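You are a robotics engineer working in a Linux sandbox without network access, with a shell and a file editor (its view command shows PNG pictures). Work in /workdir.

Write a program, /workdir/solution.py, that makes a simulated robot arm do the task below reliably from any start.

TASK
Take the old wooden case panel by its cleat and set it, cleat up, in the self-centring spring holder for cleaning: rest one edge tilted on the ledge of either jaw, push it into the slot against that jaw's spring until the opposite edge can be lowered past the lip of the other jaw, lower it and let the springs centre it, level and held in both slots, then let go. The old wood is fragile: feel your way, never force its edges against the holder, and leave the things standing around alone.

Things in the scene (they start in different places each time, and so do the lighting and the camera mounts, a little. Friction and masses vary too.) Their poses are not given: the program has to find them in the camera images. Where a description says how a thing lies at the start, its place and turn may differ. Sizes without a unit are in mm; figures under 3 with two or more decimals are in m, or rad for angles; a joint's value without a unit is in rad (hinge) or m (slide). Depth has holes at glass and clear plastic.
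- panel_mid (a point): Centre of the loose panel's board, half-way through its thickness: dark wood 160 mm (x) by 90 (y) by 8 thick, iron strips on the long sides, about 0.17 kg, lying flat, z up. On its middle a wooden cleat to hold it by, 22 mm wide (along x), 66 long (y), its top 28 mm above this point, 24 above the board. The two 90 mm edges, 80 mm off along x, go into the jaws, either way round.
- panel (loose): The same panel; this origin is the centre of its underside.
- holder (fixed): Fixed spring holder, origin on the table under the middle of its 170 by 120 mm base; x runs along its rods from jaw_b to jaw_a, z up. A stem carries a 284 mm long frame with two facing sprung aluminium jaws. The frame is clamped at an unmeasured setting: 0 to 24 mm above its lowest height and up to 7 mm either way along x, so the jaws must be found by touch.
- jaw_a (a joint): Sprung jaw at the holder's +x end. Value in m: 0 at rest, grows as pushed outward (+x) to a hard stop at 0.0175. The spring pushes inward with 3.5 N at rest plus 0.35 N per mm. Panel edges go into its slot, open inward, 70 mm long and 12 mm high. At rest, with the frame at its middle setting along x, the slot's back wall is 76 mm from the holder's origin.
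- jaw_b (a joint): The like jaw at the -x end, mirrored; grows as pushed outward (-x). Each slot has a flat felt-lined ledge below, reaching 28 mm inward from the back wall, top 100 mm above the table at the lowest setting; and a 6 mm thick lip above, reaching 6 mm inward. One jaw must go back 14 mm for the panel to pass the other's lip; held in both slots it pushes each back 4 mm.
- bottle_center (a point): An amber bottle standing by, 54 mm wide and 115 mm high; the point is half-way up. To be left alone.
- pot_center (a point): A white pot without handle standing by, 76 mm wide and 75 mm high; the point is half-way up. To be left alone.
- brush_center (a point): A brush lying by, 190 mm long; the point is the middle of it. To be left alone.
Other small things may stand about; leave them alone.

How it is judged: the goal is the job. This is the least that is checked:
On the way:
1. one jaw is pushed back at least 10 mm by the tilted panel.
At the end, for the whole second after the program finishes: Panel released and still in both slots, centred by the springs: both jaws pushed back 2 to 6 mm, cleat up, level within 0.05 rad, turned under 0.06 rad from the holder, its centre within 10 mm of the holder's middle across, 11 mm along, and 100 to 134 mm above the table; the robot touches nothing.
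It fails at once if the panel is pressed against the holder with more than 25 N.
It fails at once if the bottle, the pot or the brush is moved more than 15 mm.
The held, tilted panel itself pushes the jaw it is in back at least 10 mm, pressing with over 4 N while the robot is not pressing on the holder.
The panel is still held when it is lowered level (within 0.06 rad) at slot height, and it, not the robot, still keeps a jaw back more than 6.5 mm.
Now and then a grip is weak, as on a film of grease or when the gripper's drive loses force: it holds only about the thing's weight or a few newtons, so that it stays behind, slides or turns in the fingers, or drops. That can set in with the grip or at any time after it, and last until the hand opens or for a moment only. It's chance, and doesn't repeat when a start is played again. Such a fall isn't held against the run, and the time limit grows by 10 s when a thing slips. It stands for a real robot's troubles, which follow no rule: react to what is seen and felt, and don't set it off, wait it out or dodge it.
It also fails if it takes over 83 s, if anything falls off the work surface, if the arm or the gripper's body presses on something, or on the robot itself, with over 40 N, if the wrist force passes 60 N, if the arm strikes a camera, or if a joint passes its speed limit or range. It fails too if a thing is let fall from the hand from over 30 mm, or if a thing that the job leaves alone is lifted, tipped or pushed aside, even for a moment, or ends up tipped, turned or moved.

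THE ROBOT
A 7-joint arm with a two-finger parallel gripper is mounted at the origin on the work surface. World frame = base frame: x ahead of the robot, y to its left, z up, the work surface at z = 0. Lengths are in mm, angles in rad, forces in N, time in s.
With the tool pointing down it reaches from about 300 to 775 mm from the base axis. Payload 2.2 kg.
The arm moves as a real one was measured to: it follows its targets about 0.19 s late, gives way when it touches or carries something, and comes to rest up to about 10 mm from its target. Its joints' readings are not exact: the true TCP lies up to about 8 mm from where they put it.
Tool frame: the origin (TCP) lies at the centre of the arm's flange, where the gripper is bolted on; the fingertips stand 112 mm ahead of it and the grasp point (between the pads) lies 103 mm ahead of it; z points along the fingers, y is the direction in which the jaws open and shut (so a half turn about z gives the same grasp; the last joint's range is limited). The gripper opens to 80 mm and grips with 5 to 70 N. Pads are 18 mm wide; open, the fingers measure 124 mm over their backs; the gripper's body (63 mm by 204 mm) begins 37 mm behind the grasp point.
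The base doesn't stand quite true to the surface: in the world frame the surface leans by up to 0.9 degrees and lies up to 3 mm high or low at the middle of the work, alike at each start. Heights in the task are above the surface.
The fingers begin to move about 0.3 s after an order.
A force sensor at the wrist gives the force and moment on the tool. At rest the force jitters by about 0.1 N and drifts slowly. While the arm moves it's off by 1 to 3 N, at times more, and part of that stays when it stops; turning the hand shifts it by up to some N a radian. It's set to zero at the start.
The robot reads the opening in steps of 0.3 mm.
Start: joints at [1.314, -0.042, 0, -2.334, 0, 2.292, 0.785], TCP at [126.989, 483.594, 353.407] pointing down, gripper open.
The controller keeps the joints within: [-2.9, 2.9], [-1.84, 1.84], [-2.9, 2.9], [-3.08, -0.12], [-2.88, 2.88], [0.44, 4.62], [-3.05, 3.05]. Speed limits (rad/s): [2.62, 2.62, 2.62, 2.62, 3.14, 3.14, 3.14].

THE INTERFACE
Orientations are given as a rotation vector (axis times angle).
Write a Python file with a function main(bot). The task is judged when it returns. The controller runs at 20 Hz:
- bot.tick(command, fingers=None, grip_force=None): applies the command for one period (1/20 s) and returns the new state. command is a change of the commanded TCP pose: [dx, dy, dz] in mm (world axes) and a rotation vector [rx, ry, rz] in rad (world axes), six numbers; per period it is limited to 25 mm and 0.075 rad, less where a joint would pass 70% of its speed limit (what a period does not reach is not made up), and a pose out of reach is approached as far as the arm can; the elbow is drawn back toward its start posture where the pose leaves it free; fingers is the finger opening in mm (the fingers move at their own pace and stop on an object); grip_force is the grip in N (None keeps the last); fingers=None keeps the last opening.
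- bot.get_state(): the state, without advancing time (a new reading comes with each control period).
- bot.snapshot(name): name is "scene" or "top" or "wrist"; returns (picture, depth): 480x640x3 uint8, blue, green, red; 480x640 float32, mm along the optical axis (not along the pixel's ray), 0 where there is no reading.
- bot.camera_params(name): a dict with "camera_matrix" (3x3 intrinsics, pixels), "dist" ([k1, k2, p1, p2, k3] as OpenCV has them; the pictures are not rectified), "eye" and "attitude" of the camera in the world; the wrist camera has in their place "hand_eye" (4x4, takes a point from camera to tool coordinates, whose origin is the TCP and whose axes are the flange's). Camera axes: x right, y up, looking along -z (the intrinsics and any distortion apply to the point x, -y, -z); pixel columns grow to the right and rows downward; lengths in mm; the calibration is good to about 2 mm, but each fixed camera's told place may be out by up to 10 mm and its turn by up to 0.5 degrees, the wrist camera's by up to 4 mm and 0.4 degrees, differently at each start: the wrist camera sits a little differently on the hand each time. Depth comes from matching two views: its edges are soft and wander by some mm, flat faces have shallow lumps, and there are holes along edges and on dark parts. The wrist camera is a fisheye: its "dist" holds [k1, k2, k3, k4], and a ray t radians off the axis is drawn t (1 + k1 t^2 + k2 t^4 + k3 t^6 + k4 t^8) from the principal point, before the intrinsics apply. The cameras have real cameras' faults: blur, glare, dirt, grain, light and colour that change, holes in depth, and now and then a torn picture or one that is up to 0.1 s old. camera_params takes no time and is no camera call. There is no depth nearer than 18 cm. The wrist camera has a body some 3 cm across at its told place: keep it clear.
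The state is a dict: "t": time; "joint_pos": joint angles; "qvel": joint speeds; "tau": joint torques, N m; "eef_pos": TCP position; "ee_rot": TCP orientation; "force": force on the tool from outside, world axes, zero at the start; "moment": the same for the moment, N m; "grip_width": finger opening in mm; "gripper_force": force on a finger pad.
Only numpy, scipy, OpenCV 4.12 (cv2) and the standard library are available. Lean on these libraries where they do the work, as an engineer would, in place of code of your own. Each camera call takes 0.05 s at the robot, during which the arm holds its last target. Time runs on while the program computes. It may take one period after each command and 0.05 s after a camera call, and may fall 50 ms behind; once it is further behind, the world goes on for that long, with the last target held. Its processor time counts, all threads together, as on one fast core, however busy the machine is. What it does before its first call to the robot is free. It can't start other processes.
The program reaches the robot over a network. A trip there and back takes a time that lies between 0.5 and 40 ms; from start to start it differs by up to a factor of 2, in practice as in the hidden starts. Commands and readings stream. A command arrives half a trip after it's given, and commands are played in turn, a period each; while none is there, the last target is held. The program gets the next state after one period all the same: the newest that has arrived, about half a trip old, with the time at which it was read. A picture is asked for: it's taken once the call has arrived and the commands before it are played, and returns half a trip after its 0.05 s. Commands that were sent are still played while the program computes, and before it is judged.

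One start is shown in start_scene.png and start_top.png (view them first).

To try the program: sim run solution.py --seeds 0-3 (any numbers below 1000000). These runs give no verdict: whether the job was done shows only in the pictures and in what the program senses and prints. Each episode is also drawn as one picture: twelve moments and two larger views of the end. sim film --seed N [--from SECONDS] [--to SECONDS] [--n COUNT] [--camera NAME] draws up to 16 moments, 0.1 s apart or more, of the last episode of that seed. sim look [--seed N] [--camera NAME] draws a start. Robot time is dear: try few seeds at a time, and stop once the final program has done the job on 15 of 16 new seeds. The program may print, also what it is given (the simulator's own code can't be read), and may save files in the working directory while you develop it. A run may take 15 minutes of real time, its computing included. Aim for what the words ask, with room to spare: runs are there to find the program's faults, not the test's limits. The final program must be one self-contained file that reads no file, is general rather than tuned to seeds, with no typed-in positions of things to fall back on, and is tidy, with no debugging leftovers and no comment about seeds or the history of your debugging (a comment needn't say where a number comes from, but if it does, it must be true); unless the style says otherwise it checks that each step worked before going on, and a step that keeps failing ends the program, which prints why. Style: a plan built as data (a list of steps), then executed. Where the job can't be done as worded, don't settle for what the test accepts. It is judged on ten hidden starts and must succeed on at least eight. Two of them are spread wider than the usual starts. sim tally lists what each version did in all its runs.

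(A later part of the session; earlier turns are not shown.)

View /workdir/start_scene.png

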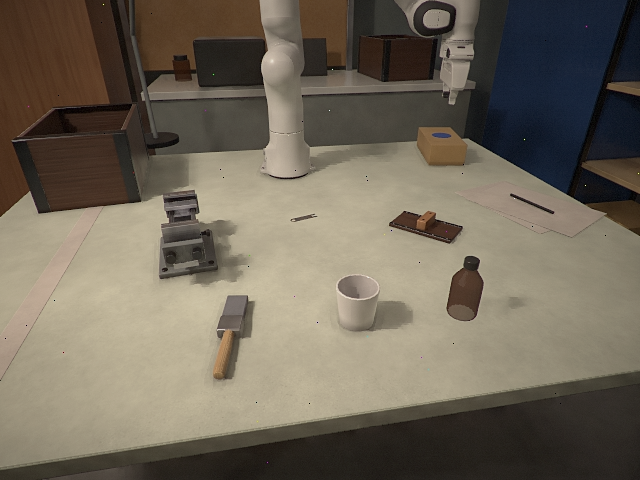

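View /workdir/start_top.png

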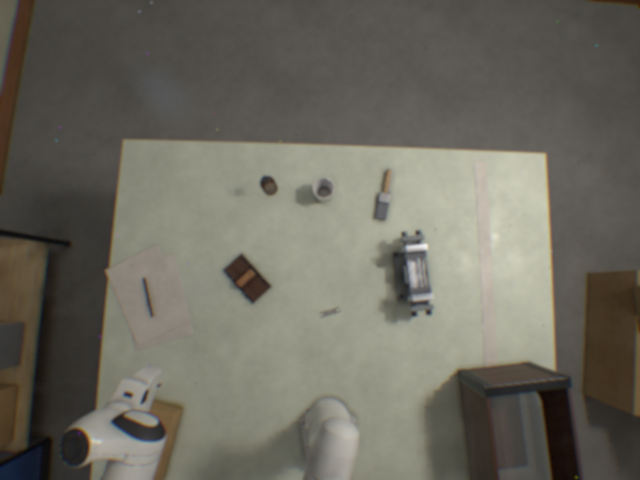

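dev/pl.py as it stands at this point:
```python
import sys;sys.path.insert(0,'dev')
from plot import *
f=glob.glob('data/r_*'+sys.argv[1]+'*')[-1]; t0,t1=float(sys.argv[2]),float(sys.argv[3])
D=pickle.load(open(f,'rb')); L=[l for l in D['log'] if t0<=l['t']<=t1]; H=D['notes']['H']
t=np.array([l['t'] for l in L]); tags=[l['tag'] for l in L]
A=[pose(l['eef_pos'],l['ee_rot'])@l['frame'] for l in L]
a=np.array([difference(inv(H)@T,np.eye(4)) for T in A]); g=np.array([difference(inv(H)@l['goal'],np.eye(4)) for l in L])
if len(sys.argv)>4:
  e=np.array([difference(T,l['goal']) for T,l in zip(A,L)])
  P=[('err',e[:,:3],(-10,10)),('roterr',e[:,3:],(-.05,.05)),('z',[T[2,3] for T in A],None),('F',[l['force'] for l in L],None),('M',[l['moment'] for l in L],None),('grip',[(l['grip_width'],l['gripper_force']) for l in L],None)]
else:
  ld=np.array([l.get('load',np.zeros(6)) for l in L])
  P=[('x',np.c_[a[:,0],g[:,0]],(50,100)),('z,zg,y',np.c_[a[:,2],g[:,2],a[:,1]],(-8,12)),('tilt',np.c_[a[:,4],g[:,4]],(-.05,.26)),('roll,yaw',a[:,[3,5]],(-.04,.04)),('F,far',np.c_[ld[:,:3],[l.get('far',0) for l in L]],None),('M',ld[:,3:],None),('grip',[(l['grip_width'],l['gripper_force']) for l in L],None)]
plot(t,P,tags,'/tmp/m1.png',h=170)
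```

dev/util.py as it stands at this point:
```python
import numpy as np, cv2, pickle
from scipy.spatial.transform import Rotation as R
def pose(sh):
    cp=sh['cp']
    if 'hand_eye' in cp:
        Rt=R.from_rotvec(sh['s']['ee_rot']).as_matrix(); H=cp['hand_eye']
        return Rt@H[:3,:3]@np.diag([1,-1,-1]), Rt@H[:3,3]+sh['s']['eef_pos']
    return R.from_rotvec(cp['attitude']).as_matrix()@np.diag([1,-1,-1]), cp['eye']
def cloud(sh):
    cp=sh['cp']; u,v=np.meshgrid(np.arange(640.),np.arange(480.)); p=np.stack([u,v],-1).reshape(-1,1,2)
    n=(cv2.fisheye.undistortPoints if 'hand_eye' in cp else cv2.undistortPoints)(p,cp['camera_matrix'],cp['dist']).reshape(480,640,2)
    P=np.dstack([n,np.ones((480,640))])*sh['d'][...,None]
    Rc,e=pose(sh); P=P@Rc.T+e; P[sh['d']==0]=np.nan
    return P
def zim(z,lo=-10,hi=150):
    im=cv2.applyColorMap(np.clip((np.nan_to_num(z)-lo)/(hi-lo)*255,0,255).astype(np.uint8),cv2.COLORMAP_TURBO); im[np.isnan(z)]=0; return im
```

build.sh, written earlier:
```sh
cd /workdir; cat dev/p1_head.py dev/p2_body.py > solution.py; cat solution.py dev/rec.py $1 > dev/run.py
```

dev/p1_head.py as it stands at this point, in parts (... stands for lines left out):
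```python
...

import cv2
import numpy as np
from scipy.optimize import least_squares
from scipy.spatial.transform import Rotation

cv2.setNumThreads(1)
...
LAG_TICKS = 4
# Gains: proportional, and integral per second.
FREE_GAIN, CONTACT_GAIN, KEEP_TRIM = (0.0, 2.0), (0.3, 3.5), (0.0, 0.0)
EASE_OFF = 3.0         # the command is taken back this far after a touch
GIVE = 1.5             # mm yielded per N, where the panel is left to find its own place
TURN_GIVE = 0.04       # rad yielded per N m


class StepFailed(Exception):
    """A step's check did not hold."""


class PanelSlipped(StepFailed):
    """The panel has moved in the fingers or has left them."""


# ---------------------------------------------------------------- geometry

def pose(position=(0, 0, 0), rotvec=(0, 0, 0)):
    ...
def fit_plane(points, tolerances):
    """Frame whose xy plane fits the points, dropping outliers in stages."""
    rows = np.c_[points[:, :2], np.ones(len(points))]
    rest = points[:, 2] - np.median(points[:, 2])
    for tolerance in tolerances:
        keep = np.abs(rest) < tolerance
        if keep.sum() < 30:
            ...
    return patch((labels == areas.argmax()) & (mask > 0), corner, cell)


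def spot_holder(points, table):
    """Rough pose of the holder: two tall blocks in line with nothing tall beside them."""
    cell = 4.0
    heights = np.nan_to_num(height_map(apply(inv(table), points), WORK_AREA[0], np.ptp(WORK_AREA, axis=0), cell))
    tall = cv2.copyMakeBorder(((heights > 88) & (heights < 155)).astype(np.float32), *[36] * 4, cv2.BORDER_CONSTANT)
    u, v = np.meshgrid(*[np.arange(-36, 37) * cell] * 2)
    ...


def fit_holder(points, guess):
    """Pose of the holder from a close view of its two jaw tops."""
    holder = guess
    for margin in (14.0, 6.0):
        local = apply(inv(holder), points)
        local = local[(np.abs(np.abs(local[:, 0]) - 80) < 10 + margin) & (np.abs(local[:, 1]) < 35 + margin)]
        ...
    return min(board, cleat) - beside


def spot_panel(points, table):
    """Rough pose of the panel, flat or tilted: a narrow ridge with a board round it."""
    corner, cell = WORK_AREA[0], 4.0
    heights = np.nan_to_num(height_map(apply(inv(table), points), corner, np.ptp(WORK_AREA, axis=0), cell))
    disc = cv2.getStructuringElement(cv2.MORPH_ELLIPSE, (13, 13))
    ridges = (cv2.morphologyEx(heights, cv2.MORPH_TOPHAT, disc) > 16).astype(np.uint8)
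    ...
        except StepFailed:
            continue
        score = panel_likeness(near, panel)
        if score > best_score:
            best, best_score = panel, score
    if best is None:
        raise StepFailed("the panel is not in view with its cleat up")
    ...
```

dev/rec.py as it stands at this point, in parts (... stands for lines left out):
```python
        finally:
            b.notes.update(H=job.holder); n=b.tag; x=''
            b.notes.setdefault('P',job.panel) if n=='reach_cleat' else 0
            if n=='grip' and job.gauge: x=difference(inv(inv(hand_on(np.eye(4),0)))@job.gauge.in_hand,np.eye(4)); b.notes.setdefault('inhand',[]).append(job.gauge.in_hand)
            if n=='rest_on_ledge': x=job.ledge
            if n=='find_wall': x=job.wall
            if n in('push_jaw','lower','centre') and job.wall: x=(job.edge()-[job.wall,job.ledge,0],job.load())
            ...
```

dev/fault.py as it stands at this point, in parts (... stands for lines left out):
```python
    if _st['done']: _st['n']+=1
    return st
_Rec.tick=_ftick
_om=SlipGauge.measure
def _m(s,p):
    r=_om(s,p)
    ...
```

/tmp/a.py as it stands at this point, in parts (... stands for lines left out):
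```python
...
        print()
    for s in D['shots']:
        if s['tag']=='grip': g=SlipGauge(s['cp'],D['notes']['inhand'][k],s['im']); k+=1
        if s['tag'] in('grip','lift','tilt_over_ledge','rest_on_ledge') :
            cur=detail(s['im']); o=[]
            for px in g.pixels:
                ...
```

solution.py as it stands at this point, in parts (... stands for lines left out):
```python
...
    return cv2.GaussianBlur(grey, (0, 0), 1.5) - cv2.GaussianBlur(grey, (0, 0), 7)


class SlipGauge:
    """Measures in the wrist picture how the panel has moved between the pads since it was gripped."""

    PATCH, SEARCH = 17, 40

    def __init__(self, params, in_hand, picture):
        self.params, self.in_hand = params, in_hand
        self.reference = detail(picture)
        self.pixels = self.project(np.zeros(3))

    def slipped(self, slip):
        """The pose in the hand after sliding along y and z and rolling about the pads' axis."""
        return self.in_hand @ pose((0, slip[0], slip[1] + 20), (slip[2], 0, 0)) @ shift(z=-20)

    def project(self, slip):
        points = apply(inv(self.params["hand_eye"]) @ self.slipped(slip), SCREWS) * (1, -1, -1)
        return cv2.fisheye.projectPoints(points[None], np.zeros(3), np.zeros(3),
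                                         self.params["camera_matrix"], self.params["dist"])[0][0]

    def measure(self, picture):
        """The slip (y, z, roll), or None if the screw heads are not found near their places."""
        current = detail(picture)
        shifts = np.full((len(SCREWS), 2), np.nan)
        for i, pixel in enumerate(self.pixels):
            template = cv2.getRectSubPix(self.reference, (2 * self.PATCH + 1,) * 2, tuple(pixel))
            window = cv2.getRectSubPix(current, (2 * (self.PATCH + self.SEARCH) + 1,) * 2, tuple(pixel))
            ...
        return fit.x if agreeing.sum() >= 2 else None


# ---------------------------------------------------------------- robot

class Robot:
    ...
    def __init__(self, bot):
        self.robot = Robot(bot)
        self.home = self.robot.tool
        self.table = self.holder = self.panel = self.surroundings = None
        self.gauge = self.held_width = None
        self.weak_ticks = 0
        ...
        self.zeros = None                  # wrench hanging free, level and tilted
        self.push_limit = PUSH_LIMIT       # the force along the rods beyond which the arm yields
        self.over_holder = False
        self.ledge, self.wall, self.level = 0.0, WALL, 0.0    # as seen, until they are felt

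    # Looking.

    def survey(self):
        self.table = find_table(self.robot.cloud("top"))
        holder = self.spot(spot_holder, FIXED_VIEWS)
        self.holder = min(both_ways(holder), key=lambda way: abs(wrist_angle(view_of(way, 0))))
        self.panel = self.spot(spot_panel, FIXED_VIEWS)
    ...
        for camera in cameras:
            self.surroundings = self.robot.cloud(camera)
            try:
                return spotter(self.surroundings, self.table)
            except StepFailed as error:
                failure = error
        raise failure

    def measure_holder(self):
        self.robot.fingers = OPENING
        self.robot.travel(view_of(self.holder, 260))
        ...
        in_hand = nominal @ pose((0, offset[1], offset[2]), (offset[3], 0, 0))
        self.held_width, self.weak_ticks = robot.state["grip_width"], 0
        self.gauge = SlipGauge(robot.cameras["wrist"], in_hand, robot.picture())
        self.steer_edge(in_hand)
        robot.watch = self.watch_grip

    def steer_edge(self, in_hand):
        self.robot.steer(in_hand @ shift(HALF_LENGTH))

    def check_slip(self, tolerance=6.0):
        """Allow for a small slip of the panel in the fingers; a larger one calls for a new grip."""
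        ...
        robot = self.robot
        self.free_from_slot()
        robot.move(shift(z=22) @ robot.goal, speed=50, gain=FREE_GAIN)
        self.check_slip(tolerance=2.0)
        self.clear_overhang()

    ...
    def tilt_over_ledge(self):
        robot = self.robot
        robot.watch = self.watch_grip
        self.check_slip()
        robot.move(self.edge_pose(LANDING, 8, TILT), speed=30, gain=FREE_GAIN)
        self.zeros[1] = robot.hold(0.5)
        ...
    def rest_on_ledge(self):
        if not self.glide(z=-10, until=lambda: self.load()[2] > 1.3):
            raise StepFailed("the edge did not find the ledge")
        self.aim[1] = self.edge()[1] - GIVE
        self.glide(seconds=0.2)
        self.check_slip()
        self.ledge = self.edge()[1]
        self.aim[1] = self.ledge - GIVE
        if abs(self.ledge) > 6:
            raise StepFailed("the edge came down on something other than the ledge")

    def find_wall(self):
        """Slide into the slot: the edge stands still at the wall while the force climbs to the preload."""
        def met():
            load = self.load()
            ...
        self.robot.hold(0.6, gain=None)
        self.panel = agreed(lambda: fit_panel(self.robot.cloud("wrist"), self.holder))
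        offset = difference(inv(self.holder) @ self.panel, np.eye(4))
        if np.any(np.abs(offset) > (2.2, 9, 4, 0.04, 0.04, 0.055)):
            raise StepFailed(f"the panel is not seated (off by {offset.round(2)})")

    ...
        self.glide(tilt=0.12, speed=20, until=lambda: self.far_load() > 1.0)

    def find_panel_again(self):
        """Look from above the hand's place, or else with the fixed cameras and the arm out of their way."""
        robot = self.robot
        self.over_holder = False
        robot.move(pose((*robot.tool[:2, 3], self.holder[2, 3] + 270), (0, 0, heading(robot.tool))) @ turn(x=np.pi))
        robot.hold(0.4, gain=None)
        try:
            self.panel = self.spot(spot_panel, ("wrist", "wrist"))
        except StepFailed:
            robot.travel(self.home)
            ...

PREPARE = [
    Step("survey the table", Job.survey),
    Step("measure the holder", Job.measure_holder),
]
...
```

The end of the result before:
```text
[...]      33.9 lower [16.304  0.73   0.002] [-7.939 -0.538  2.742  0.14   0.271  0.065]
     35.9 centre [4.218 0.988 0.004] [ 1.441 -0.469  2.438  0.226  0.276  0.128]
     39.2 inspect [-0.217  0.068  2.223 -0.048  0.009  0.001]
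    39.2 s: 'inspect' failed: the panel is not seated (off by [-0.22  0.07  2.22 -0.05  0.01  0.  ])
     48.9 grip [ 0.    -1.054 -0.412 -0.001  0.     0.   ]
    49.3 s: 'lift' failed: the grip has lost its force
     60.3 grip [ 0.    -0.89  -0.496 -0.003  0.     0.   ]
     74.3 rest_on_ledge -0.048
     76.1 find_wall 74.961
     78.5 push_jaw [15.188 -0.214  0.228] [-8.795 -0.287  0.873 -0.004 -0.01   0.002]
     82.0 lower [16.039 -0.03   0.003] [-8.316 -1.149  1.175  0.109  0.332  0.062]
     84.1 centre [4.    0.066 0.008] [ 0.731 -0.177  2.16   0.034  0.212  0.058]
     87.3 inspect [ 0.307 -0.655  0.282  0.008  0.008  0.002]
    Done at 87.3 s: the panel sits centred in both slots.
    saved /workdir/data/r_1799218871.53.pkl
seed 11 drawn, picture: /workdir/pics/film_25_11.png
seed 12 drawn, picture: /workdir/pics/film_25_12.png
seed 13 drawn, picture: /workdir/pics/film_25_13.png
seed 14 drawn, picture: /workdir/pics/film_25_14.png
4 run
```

```bash
cd /workdir; python3 dev/pl.py 8871.53 12 56 w; cp /tmp/m1.png /tmp/m2.png;  python3 dev/pl.py 8871.53 22 38; python3 - <<'E'
import sys,glob,pickle;sys.path.insert(0,'dev');sys.path.insert(0,'.')
import util
from solution import *
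D=pickle.load(open(glob.glob('data/*8871.99*')[0],'rb'))
S=[s for s in D['shots'] if s['tag'] in('find_panel_again','measure_panel')][2:]
print([(s['tag'],round(s['s']['t'],1)) for s in S])
S=[S[0],S[1],S[-1]]
cv2.imwrite('/tmp/m3.png',np.hstack([np.vstack([s['im'],util.zim(util.cloud(s)[...,2])]) for s in S]))
E
```

View /tmp/m1.png

View /tmp/m2.png

View /tmp/m3.png

```text
[('find_panel_again', 20.6), ('measure_panel', 23.0), ('measure_panel', 23.1), ('measure_panel', 23.3), ('measure_panel', 23.4), ('measure_panel', 23.5), ('find_panel_again', 25.9), ('find_panel_again', 26.1), ('find_panel_again', 30.6), ('measure_panel', 33.8), ('measure_panel', 34.0)]
```

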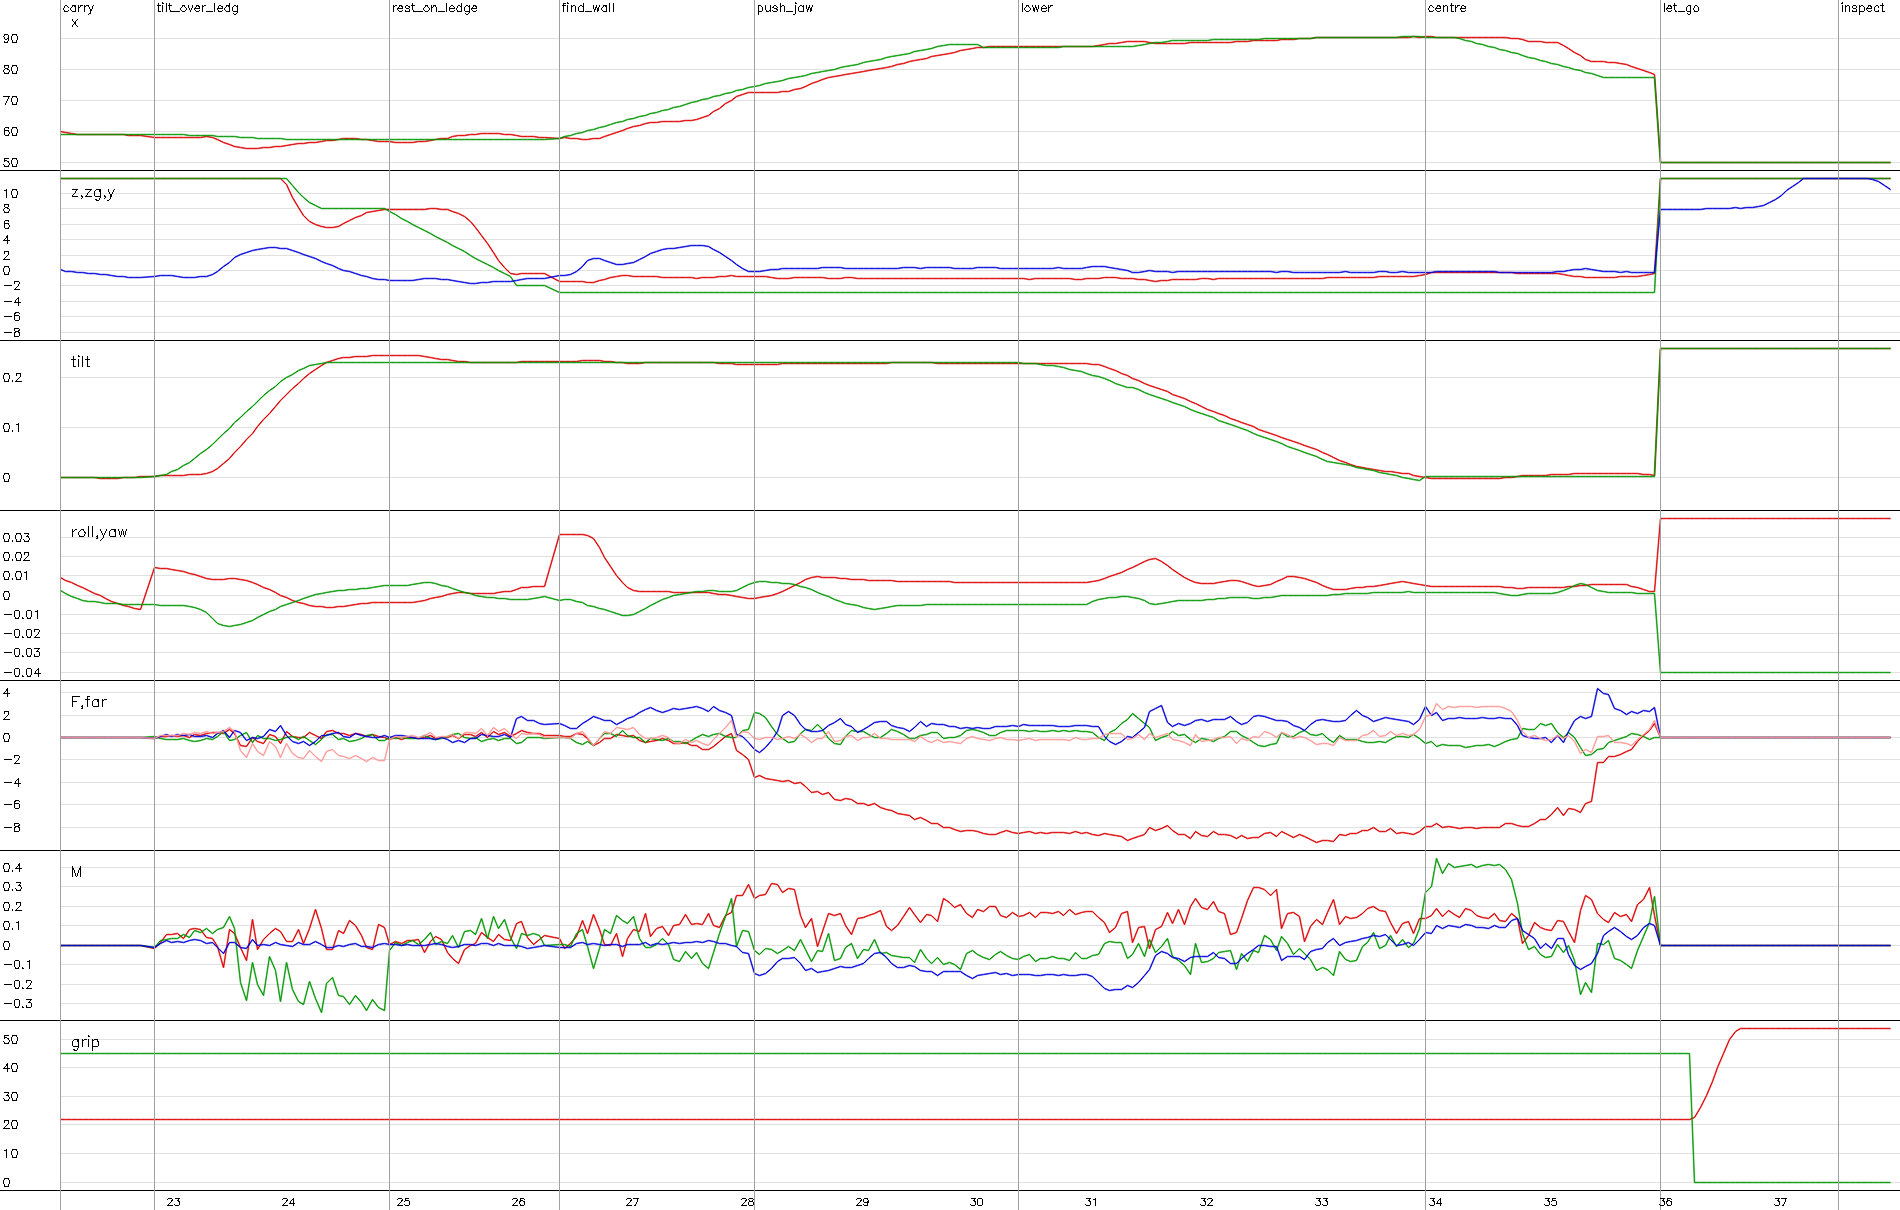

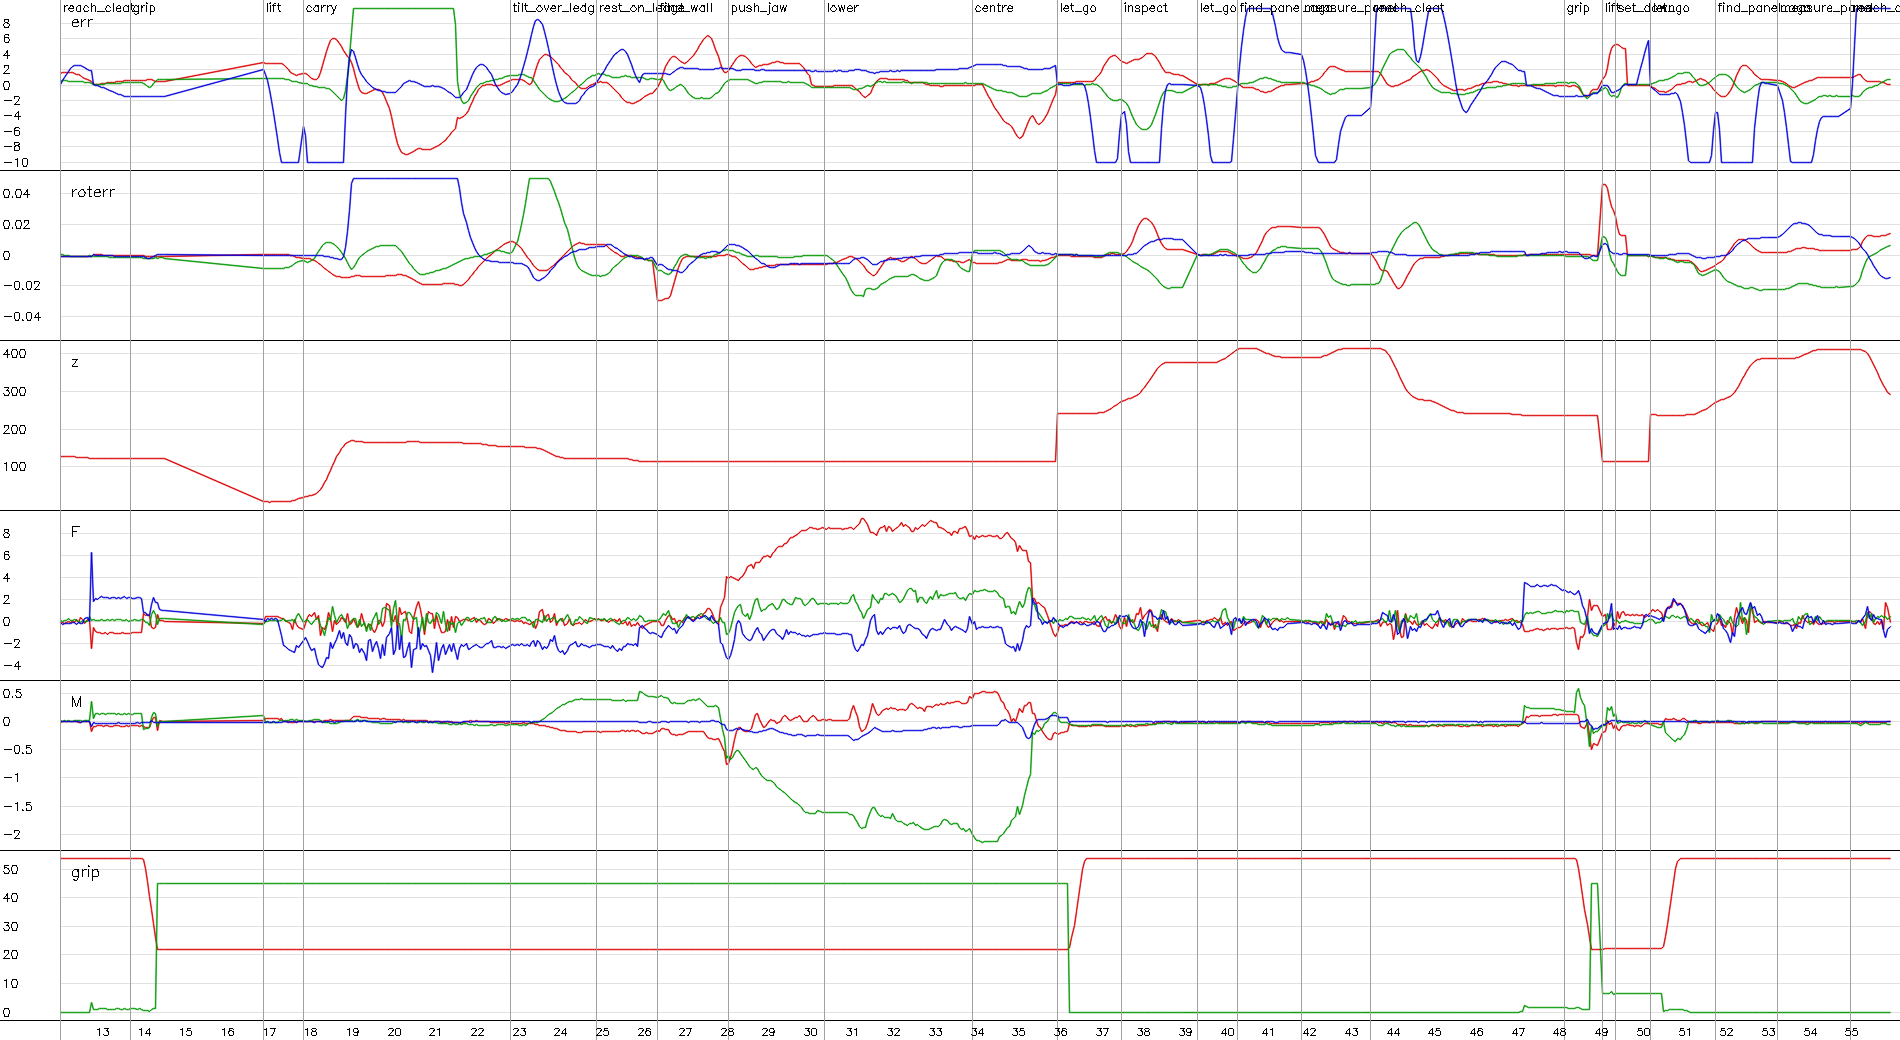

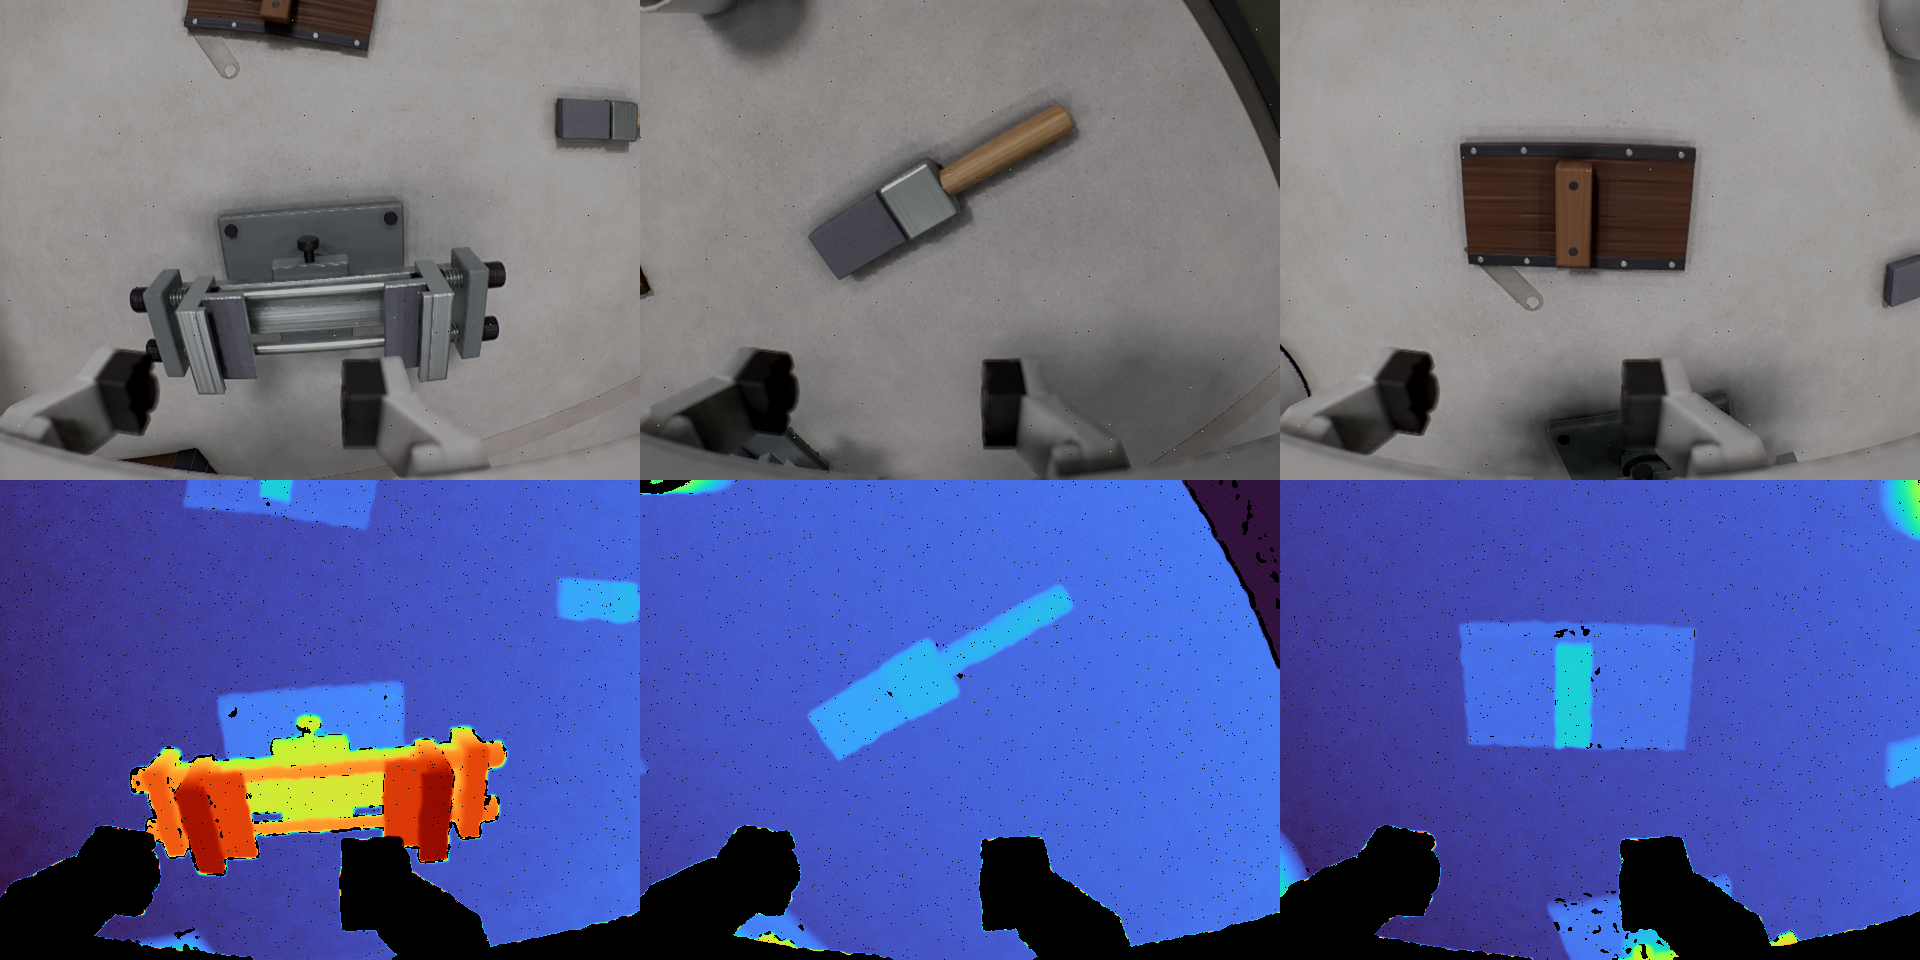

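```bash
cd /workdir; python3 - <<'E'
def sub(s,a,b):
    assert s.count(a)==1,(s.count(a),a); return s.replace(a,b)
s=open('dev/p1_head.py').read()
s=sub(s,"from scipy.optimize import least_squares\n","")
s=sub(s,'''class PanelSlipped(StepFailed):
    """The panel has moved in the fingers or has left them."""


''','')
s=sub(s,"def spot_holder(points, table):","def spot_holder(points):")
s=sub(s,"    cell = 4.0\n    heights","    table, cell = find_table(points), 4.0\n    heights")
s=sub(s,"def spot_panel(points, table):","def spot_panel(points):")
s=sub(s,"    corner, cell = WORK_AREA[0], 4.0\n","    table, corner, cell = find_table(points), WORK_AREA[0], 4.0\n")
s=sub(s,"        if score > best_score:\n","        if score > best_score and (inv(table) @ panel)[2, 3] > -BOARD / 2:\n")
s=sub(s,'''    holder = guess
''','''    holder = find_table(points) @ turn(z=heading(guess))
    holder[:3, 3] = guess[:3, 3]
''')
s=sub(s,'''"""Pose of the holder from a close view of its two jaw tops."""''','''"""Pose of the holder, upright on the table, from a close view of its two jaw tops."""''')
s=sub(s,'''    rest = points[:, 2] - np.median(points[:, 2])
''','''    rest = points[:, 2] - (np.median(points[:, 2]) if len(points) else 0)
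''')
s=sub(s,"EASE_OFF = 3.0","EASE_OFF = 4.5")
open('dev/p1_head.py','w').write(s)
s=open('dev/p2_body.py').read()
s=s.replace("PanelSlipped","StepFailed")
a=s.index('class SlipGauge'); b=s.index('# ---------------------------------------------------------------- robot')
s=s[:a]+'''class SlipGauge:
    """Tells from the wrist picture whether the panel still sits between the pads as it was gripped."""

    PATCH, SEARCH, PLAY = 17, 20, 2    # pixels

    def __init__(self, params, in_hand, picture):
        screws = apply(inv(params["hand_eye"]) @ in_hand, SCREWS) * (1, -1, -1)
        self.pixels = cv2.fisheye.projectPoints(screws[None], np.zeros(3), np.zeros(3),
                                                params["camera_matrix"], params["dist"])[0][0]
        self.templates = self.cut(picture, self.PATCH)

    def cut(self, picture, radius):
        fine = detail(picture)
        return [cv2.getRectSubPix(fine, (2 * radius + 1,) * 2, tuple(pixel)) for pixel in self.pixels]

    def unmoved(self, picture):
        """Whether at least two screw heads are where they were; glare may hide the others."""
        middle = slice(self.SEARCH - self.PLAY, self.SEARCH + self.PLAY + 1)
        matches = [cv2.matchTemplate(window, template, cv2.TM_CCOEFF_NORMED)
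                   for window, template in zip(self.cut(picture, self.PATCH + self.SEARCH), self.templates)]
        return sum(match[middle, middle].max() > max(0.5, match.max() - 0.03) for match in matches) >= 2


'''+s[b:]
a=s.index('    def steer_edge'); b=s.index('    def lift')
s=s[:a]+'''    def check_slip(self):
        if not any(self.gauge.unmoved(self.robot.picture()) for _ in range(3)):
            raise StepFailed("the panel has moved in the fingers")

'''+s[b:]
s=sub(s,"        self.steer_edge(in_hand)\n","        robot.steer(in_hand @ shift(HALF_LENGTH))\n")
s=sub(s,"check_slip(tolerance=2.0)","check_slip()")
s=sub(s,'''        self.aim[1] = self.edge()[1] - GIVE
        self.glide(seconds=0.2)
        self.check_slip()
        self.ledge = self.edge()[1]
        self.aim[1] = self.ledge - GIVE
        if abs(self.ledge) > 6:
            raise StepFailed("the edge came down on something other than the ledge")
''','''        ledge = self.edge()[1]
        self.aim[1] = ledge - GIVE    # a light touch is kept from here on
        self.glide(seconds=0.2)
        self.check_slip()
        if abs(ledge) > 6:
            raise StepFailed("the edge came down on something other than the ledge")
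''')
s=sub(s,"self.ledge, self.wall, self.level = 0.0, WALL, 0.0    # as seen, until they are felt","self.wall, self.level = WALL, 0.0  # the wall's x and the tilt at rest: as seen, until they are felt")
s=sub(s,'''        self.table = find_table(self.robot.cloud("top"))\n''','')
s=sub(s,"spotter(self.surroundings, self.table)","spotter(self.surroundings)")
s=sub(s,"self.table = self.holder = ","self.holder = ")
s=sub(s,'("wrist", "wrist")','("wrist", "wrist", "top", "scene")')
s=sub(s,"Look from above the hand's place, or else with the fixed cameras and the arm out of their way.","Look from above the hand's place, or else with the arm out of the fixed cameras' way.")
s=sub(s,"(2.2, 9, 4, 0.04, 0.04, 0.055)","(2.2, 9, 4, 0.04, 0.025, 0.055)")
open('dev/p2_body.py','w').write(s)
s=open('dev/rec.py').read()
s=s.replace("x=difference(inv(inv(hand_on(np.eye(4),0)))@job.gauge.in_hand,np.eye(4)); b.notes.setdefault('inhand',[]).append(job.gauge.in_hand)","ih=job.robot.frame@shift(-80); x=difference(hand_on(np.eye(4),0)@ih,np.eye(4)); b.notes.setdefault('inhand',[]).append(ih)").replace("x=job.ledge","x=job.edge()[1]").replace("job.ledge","0")
open('dev/rec.py','w').write(s)
s=open('dev/fault.py').read()
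s=s[:s.index('_om=SlipGauge')]
open('dev/fault.py','w').write(s)
E
sh dev/build.sh; cat > /tmp/a.py <<'E'
import sys,glob,pickle;sys.path.insert(0,'.');sys.path.insert(0,'dev')
import util
from solution import *
np.set_printoptions(precision=3,suppress=True,linewidth=170)
def pts(s):
    P=util.cloud(s).reshape(-1,3); return in_work_area(P[~np.isnan(P[:,2])])
for f in sorted(glob.glob('data/r_*'))[10:]:
    D=pickle.load(open(f,'rb')); k=0; o=[]
    for s in D['shots']:
        if s['tag']=='grip': g=SlipGauge(s['cp'],D['notes']['inhand'][k],s['im']); k+=1
        elif s['tag'] in('lift','tilt_over_ledge','rest_on_ledge'): o.append(int(g.unmoved(s['im'])))
        elif s['name']=='top' or s['tag']=='find_panel_again':
            P=pts(s)
            try: p=spot_panel(P); o.append(f"{s['name']}:{panel_likeness(P,p):.2f}/{(inv(find_table(P))@p)[2,3]:.1f}")
            except StepFailed: o.append(s['name']+':none')
    H=fit_holder(pts([s for s in D['shots'] if s['tag']=='measure_holder'][-1]),D['notes']['H'])
    i=[s for s in D['shots'] if s['tag']=='inspect']
    print(f[-11:-4],*o,difference(inv(H)@fit_panel(pts(i[-1]),H),np.eye(4)) if i else '')
E
python3 /tmp/a.py
```

```text
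8120.43 top:0.82/0.2 1 1 wrist:1.00/112.2 1 1 wrist:1.00/112.9 1 1 wrist:1.00/112.5 
8120.48 top:0.85/-0.4 1 1 wrist:1.00/127.3 1 1 [ 1.51   0.707  0.201 -0.002 -0.002 -0.013]
8380.41 top:0.85/-0.1 1 1 [ 1.123  0.465  0.902 -0.002 -0.005 -0.003]
8380.57 top:0.86/-0.4 1 1 [ 1.008  0.153  0.386 -0.002  0.001 -0.008]
8380.58 top:0.85/0.5 1 1 [ 1.343 -0.401  0.764  0.001  0.    -0.004]
8380.78 top:0.82/-0.2 1 1 [ 1.114  0.685  0.305 -0.001 -0.002 -0.007]
8591.47 top:0.89/-0.5 top:0.83/-0.5 top:0.82/-0.6 wrist:1.00/-0.0 1 1 1 [ 0.993  0.66   0.906  0.002 -0.003 -0.002]
8591.68 top:0.84/-0.5 top:0.79/-0.5 top:0.84/-0.1 1 wrist:0.91/8.5 1 0 0 0 wrist:1.00/122.2 1 1 1 [ 0.417  0.018  0.278  0.001 -0.001 -0.005]
8591.80 top:0.88/-0.6 top:0.86/-0.6 top:0.77/-0.5 1 1 1 wrist:1.00/120.1 1 1 1 [ 0.544  0.631  0.763 -0.002 -0.006 -0.011]
8592.30 top:0.81/-0.9 top:0.82/0.0 top:0.82/-0.5 1 1 1 wrist:1.00/133.5 1 1 1 [ 1.129  0.919  0.221 -0.003 -0.002  0.008]
8871.53 top:0.71/-1.0 top:0.80/-0.4 top:0.79/-0.1 0 0 0 wrist:1.00/115.6 wrist:1.00/113.6 1 1 1 [ 0.273 -1.53   0.151  0.002 -0.001  0.012]
8871.60 top:0.78/-0.5 top:0.75/-0.2 top:0.86/-0.2 1 wrist:1.00/-0.1 1 1 1 [ 0.341  0.314  1.049  0.006 -0.003 -0.003]
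8871.79 top:0.79/-0.9 top:0.84/-0.0 top:0.79/-0.6 1 1 1 wrist:1.00/117.8 1 1 1 [ 1.295  1.723  0.229 -0.004 -0.003 -0.001]
8871.99 top:0.85/-0.1 top:0.82/0.5 top:0.87/0.7 1 wrist:none wrist:none wrist:none top:0.86/0.0 1 1 1 [ 0.482  1.694  0.8   -0.003 -0.003  0.014]
```

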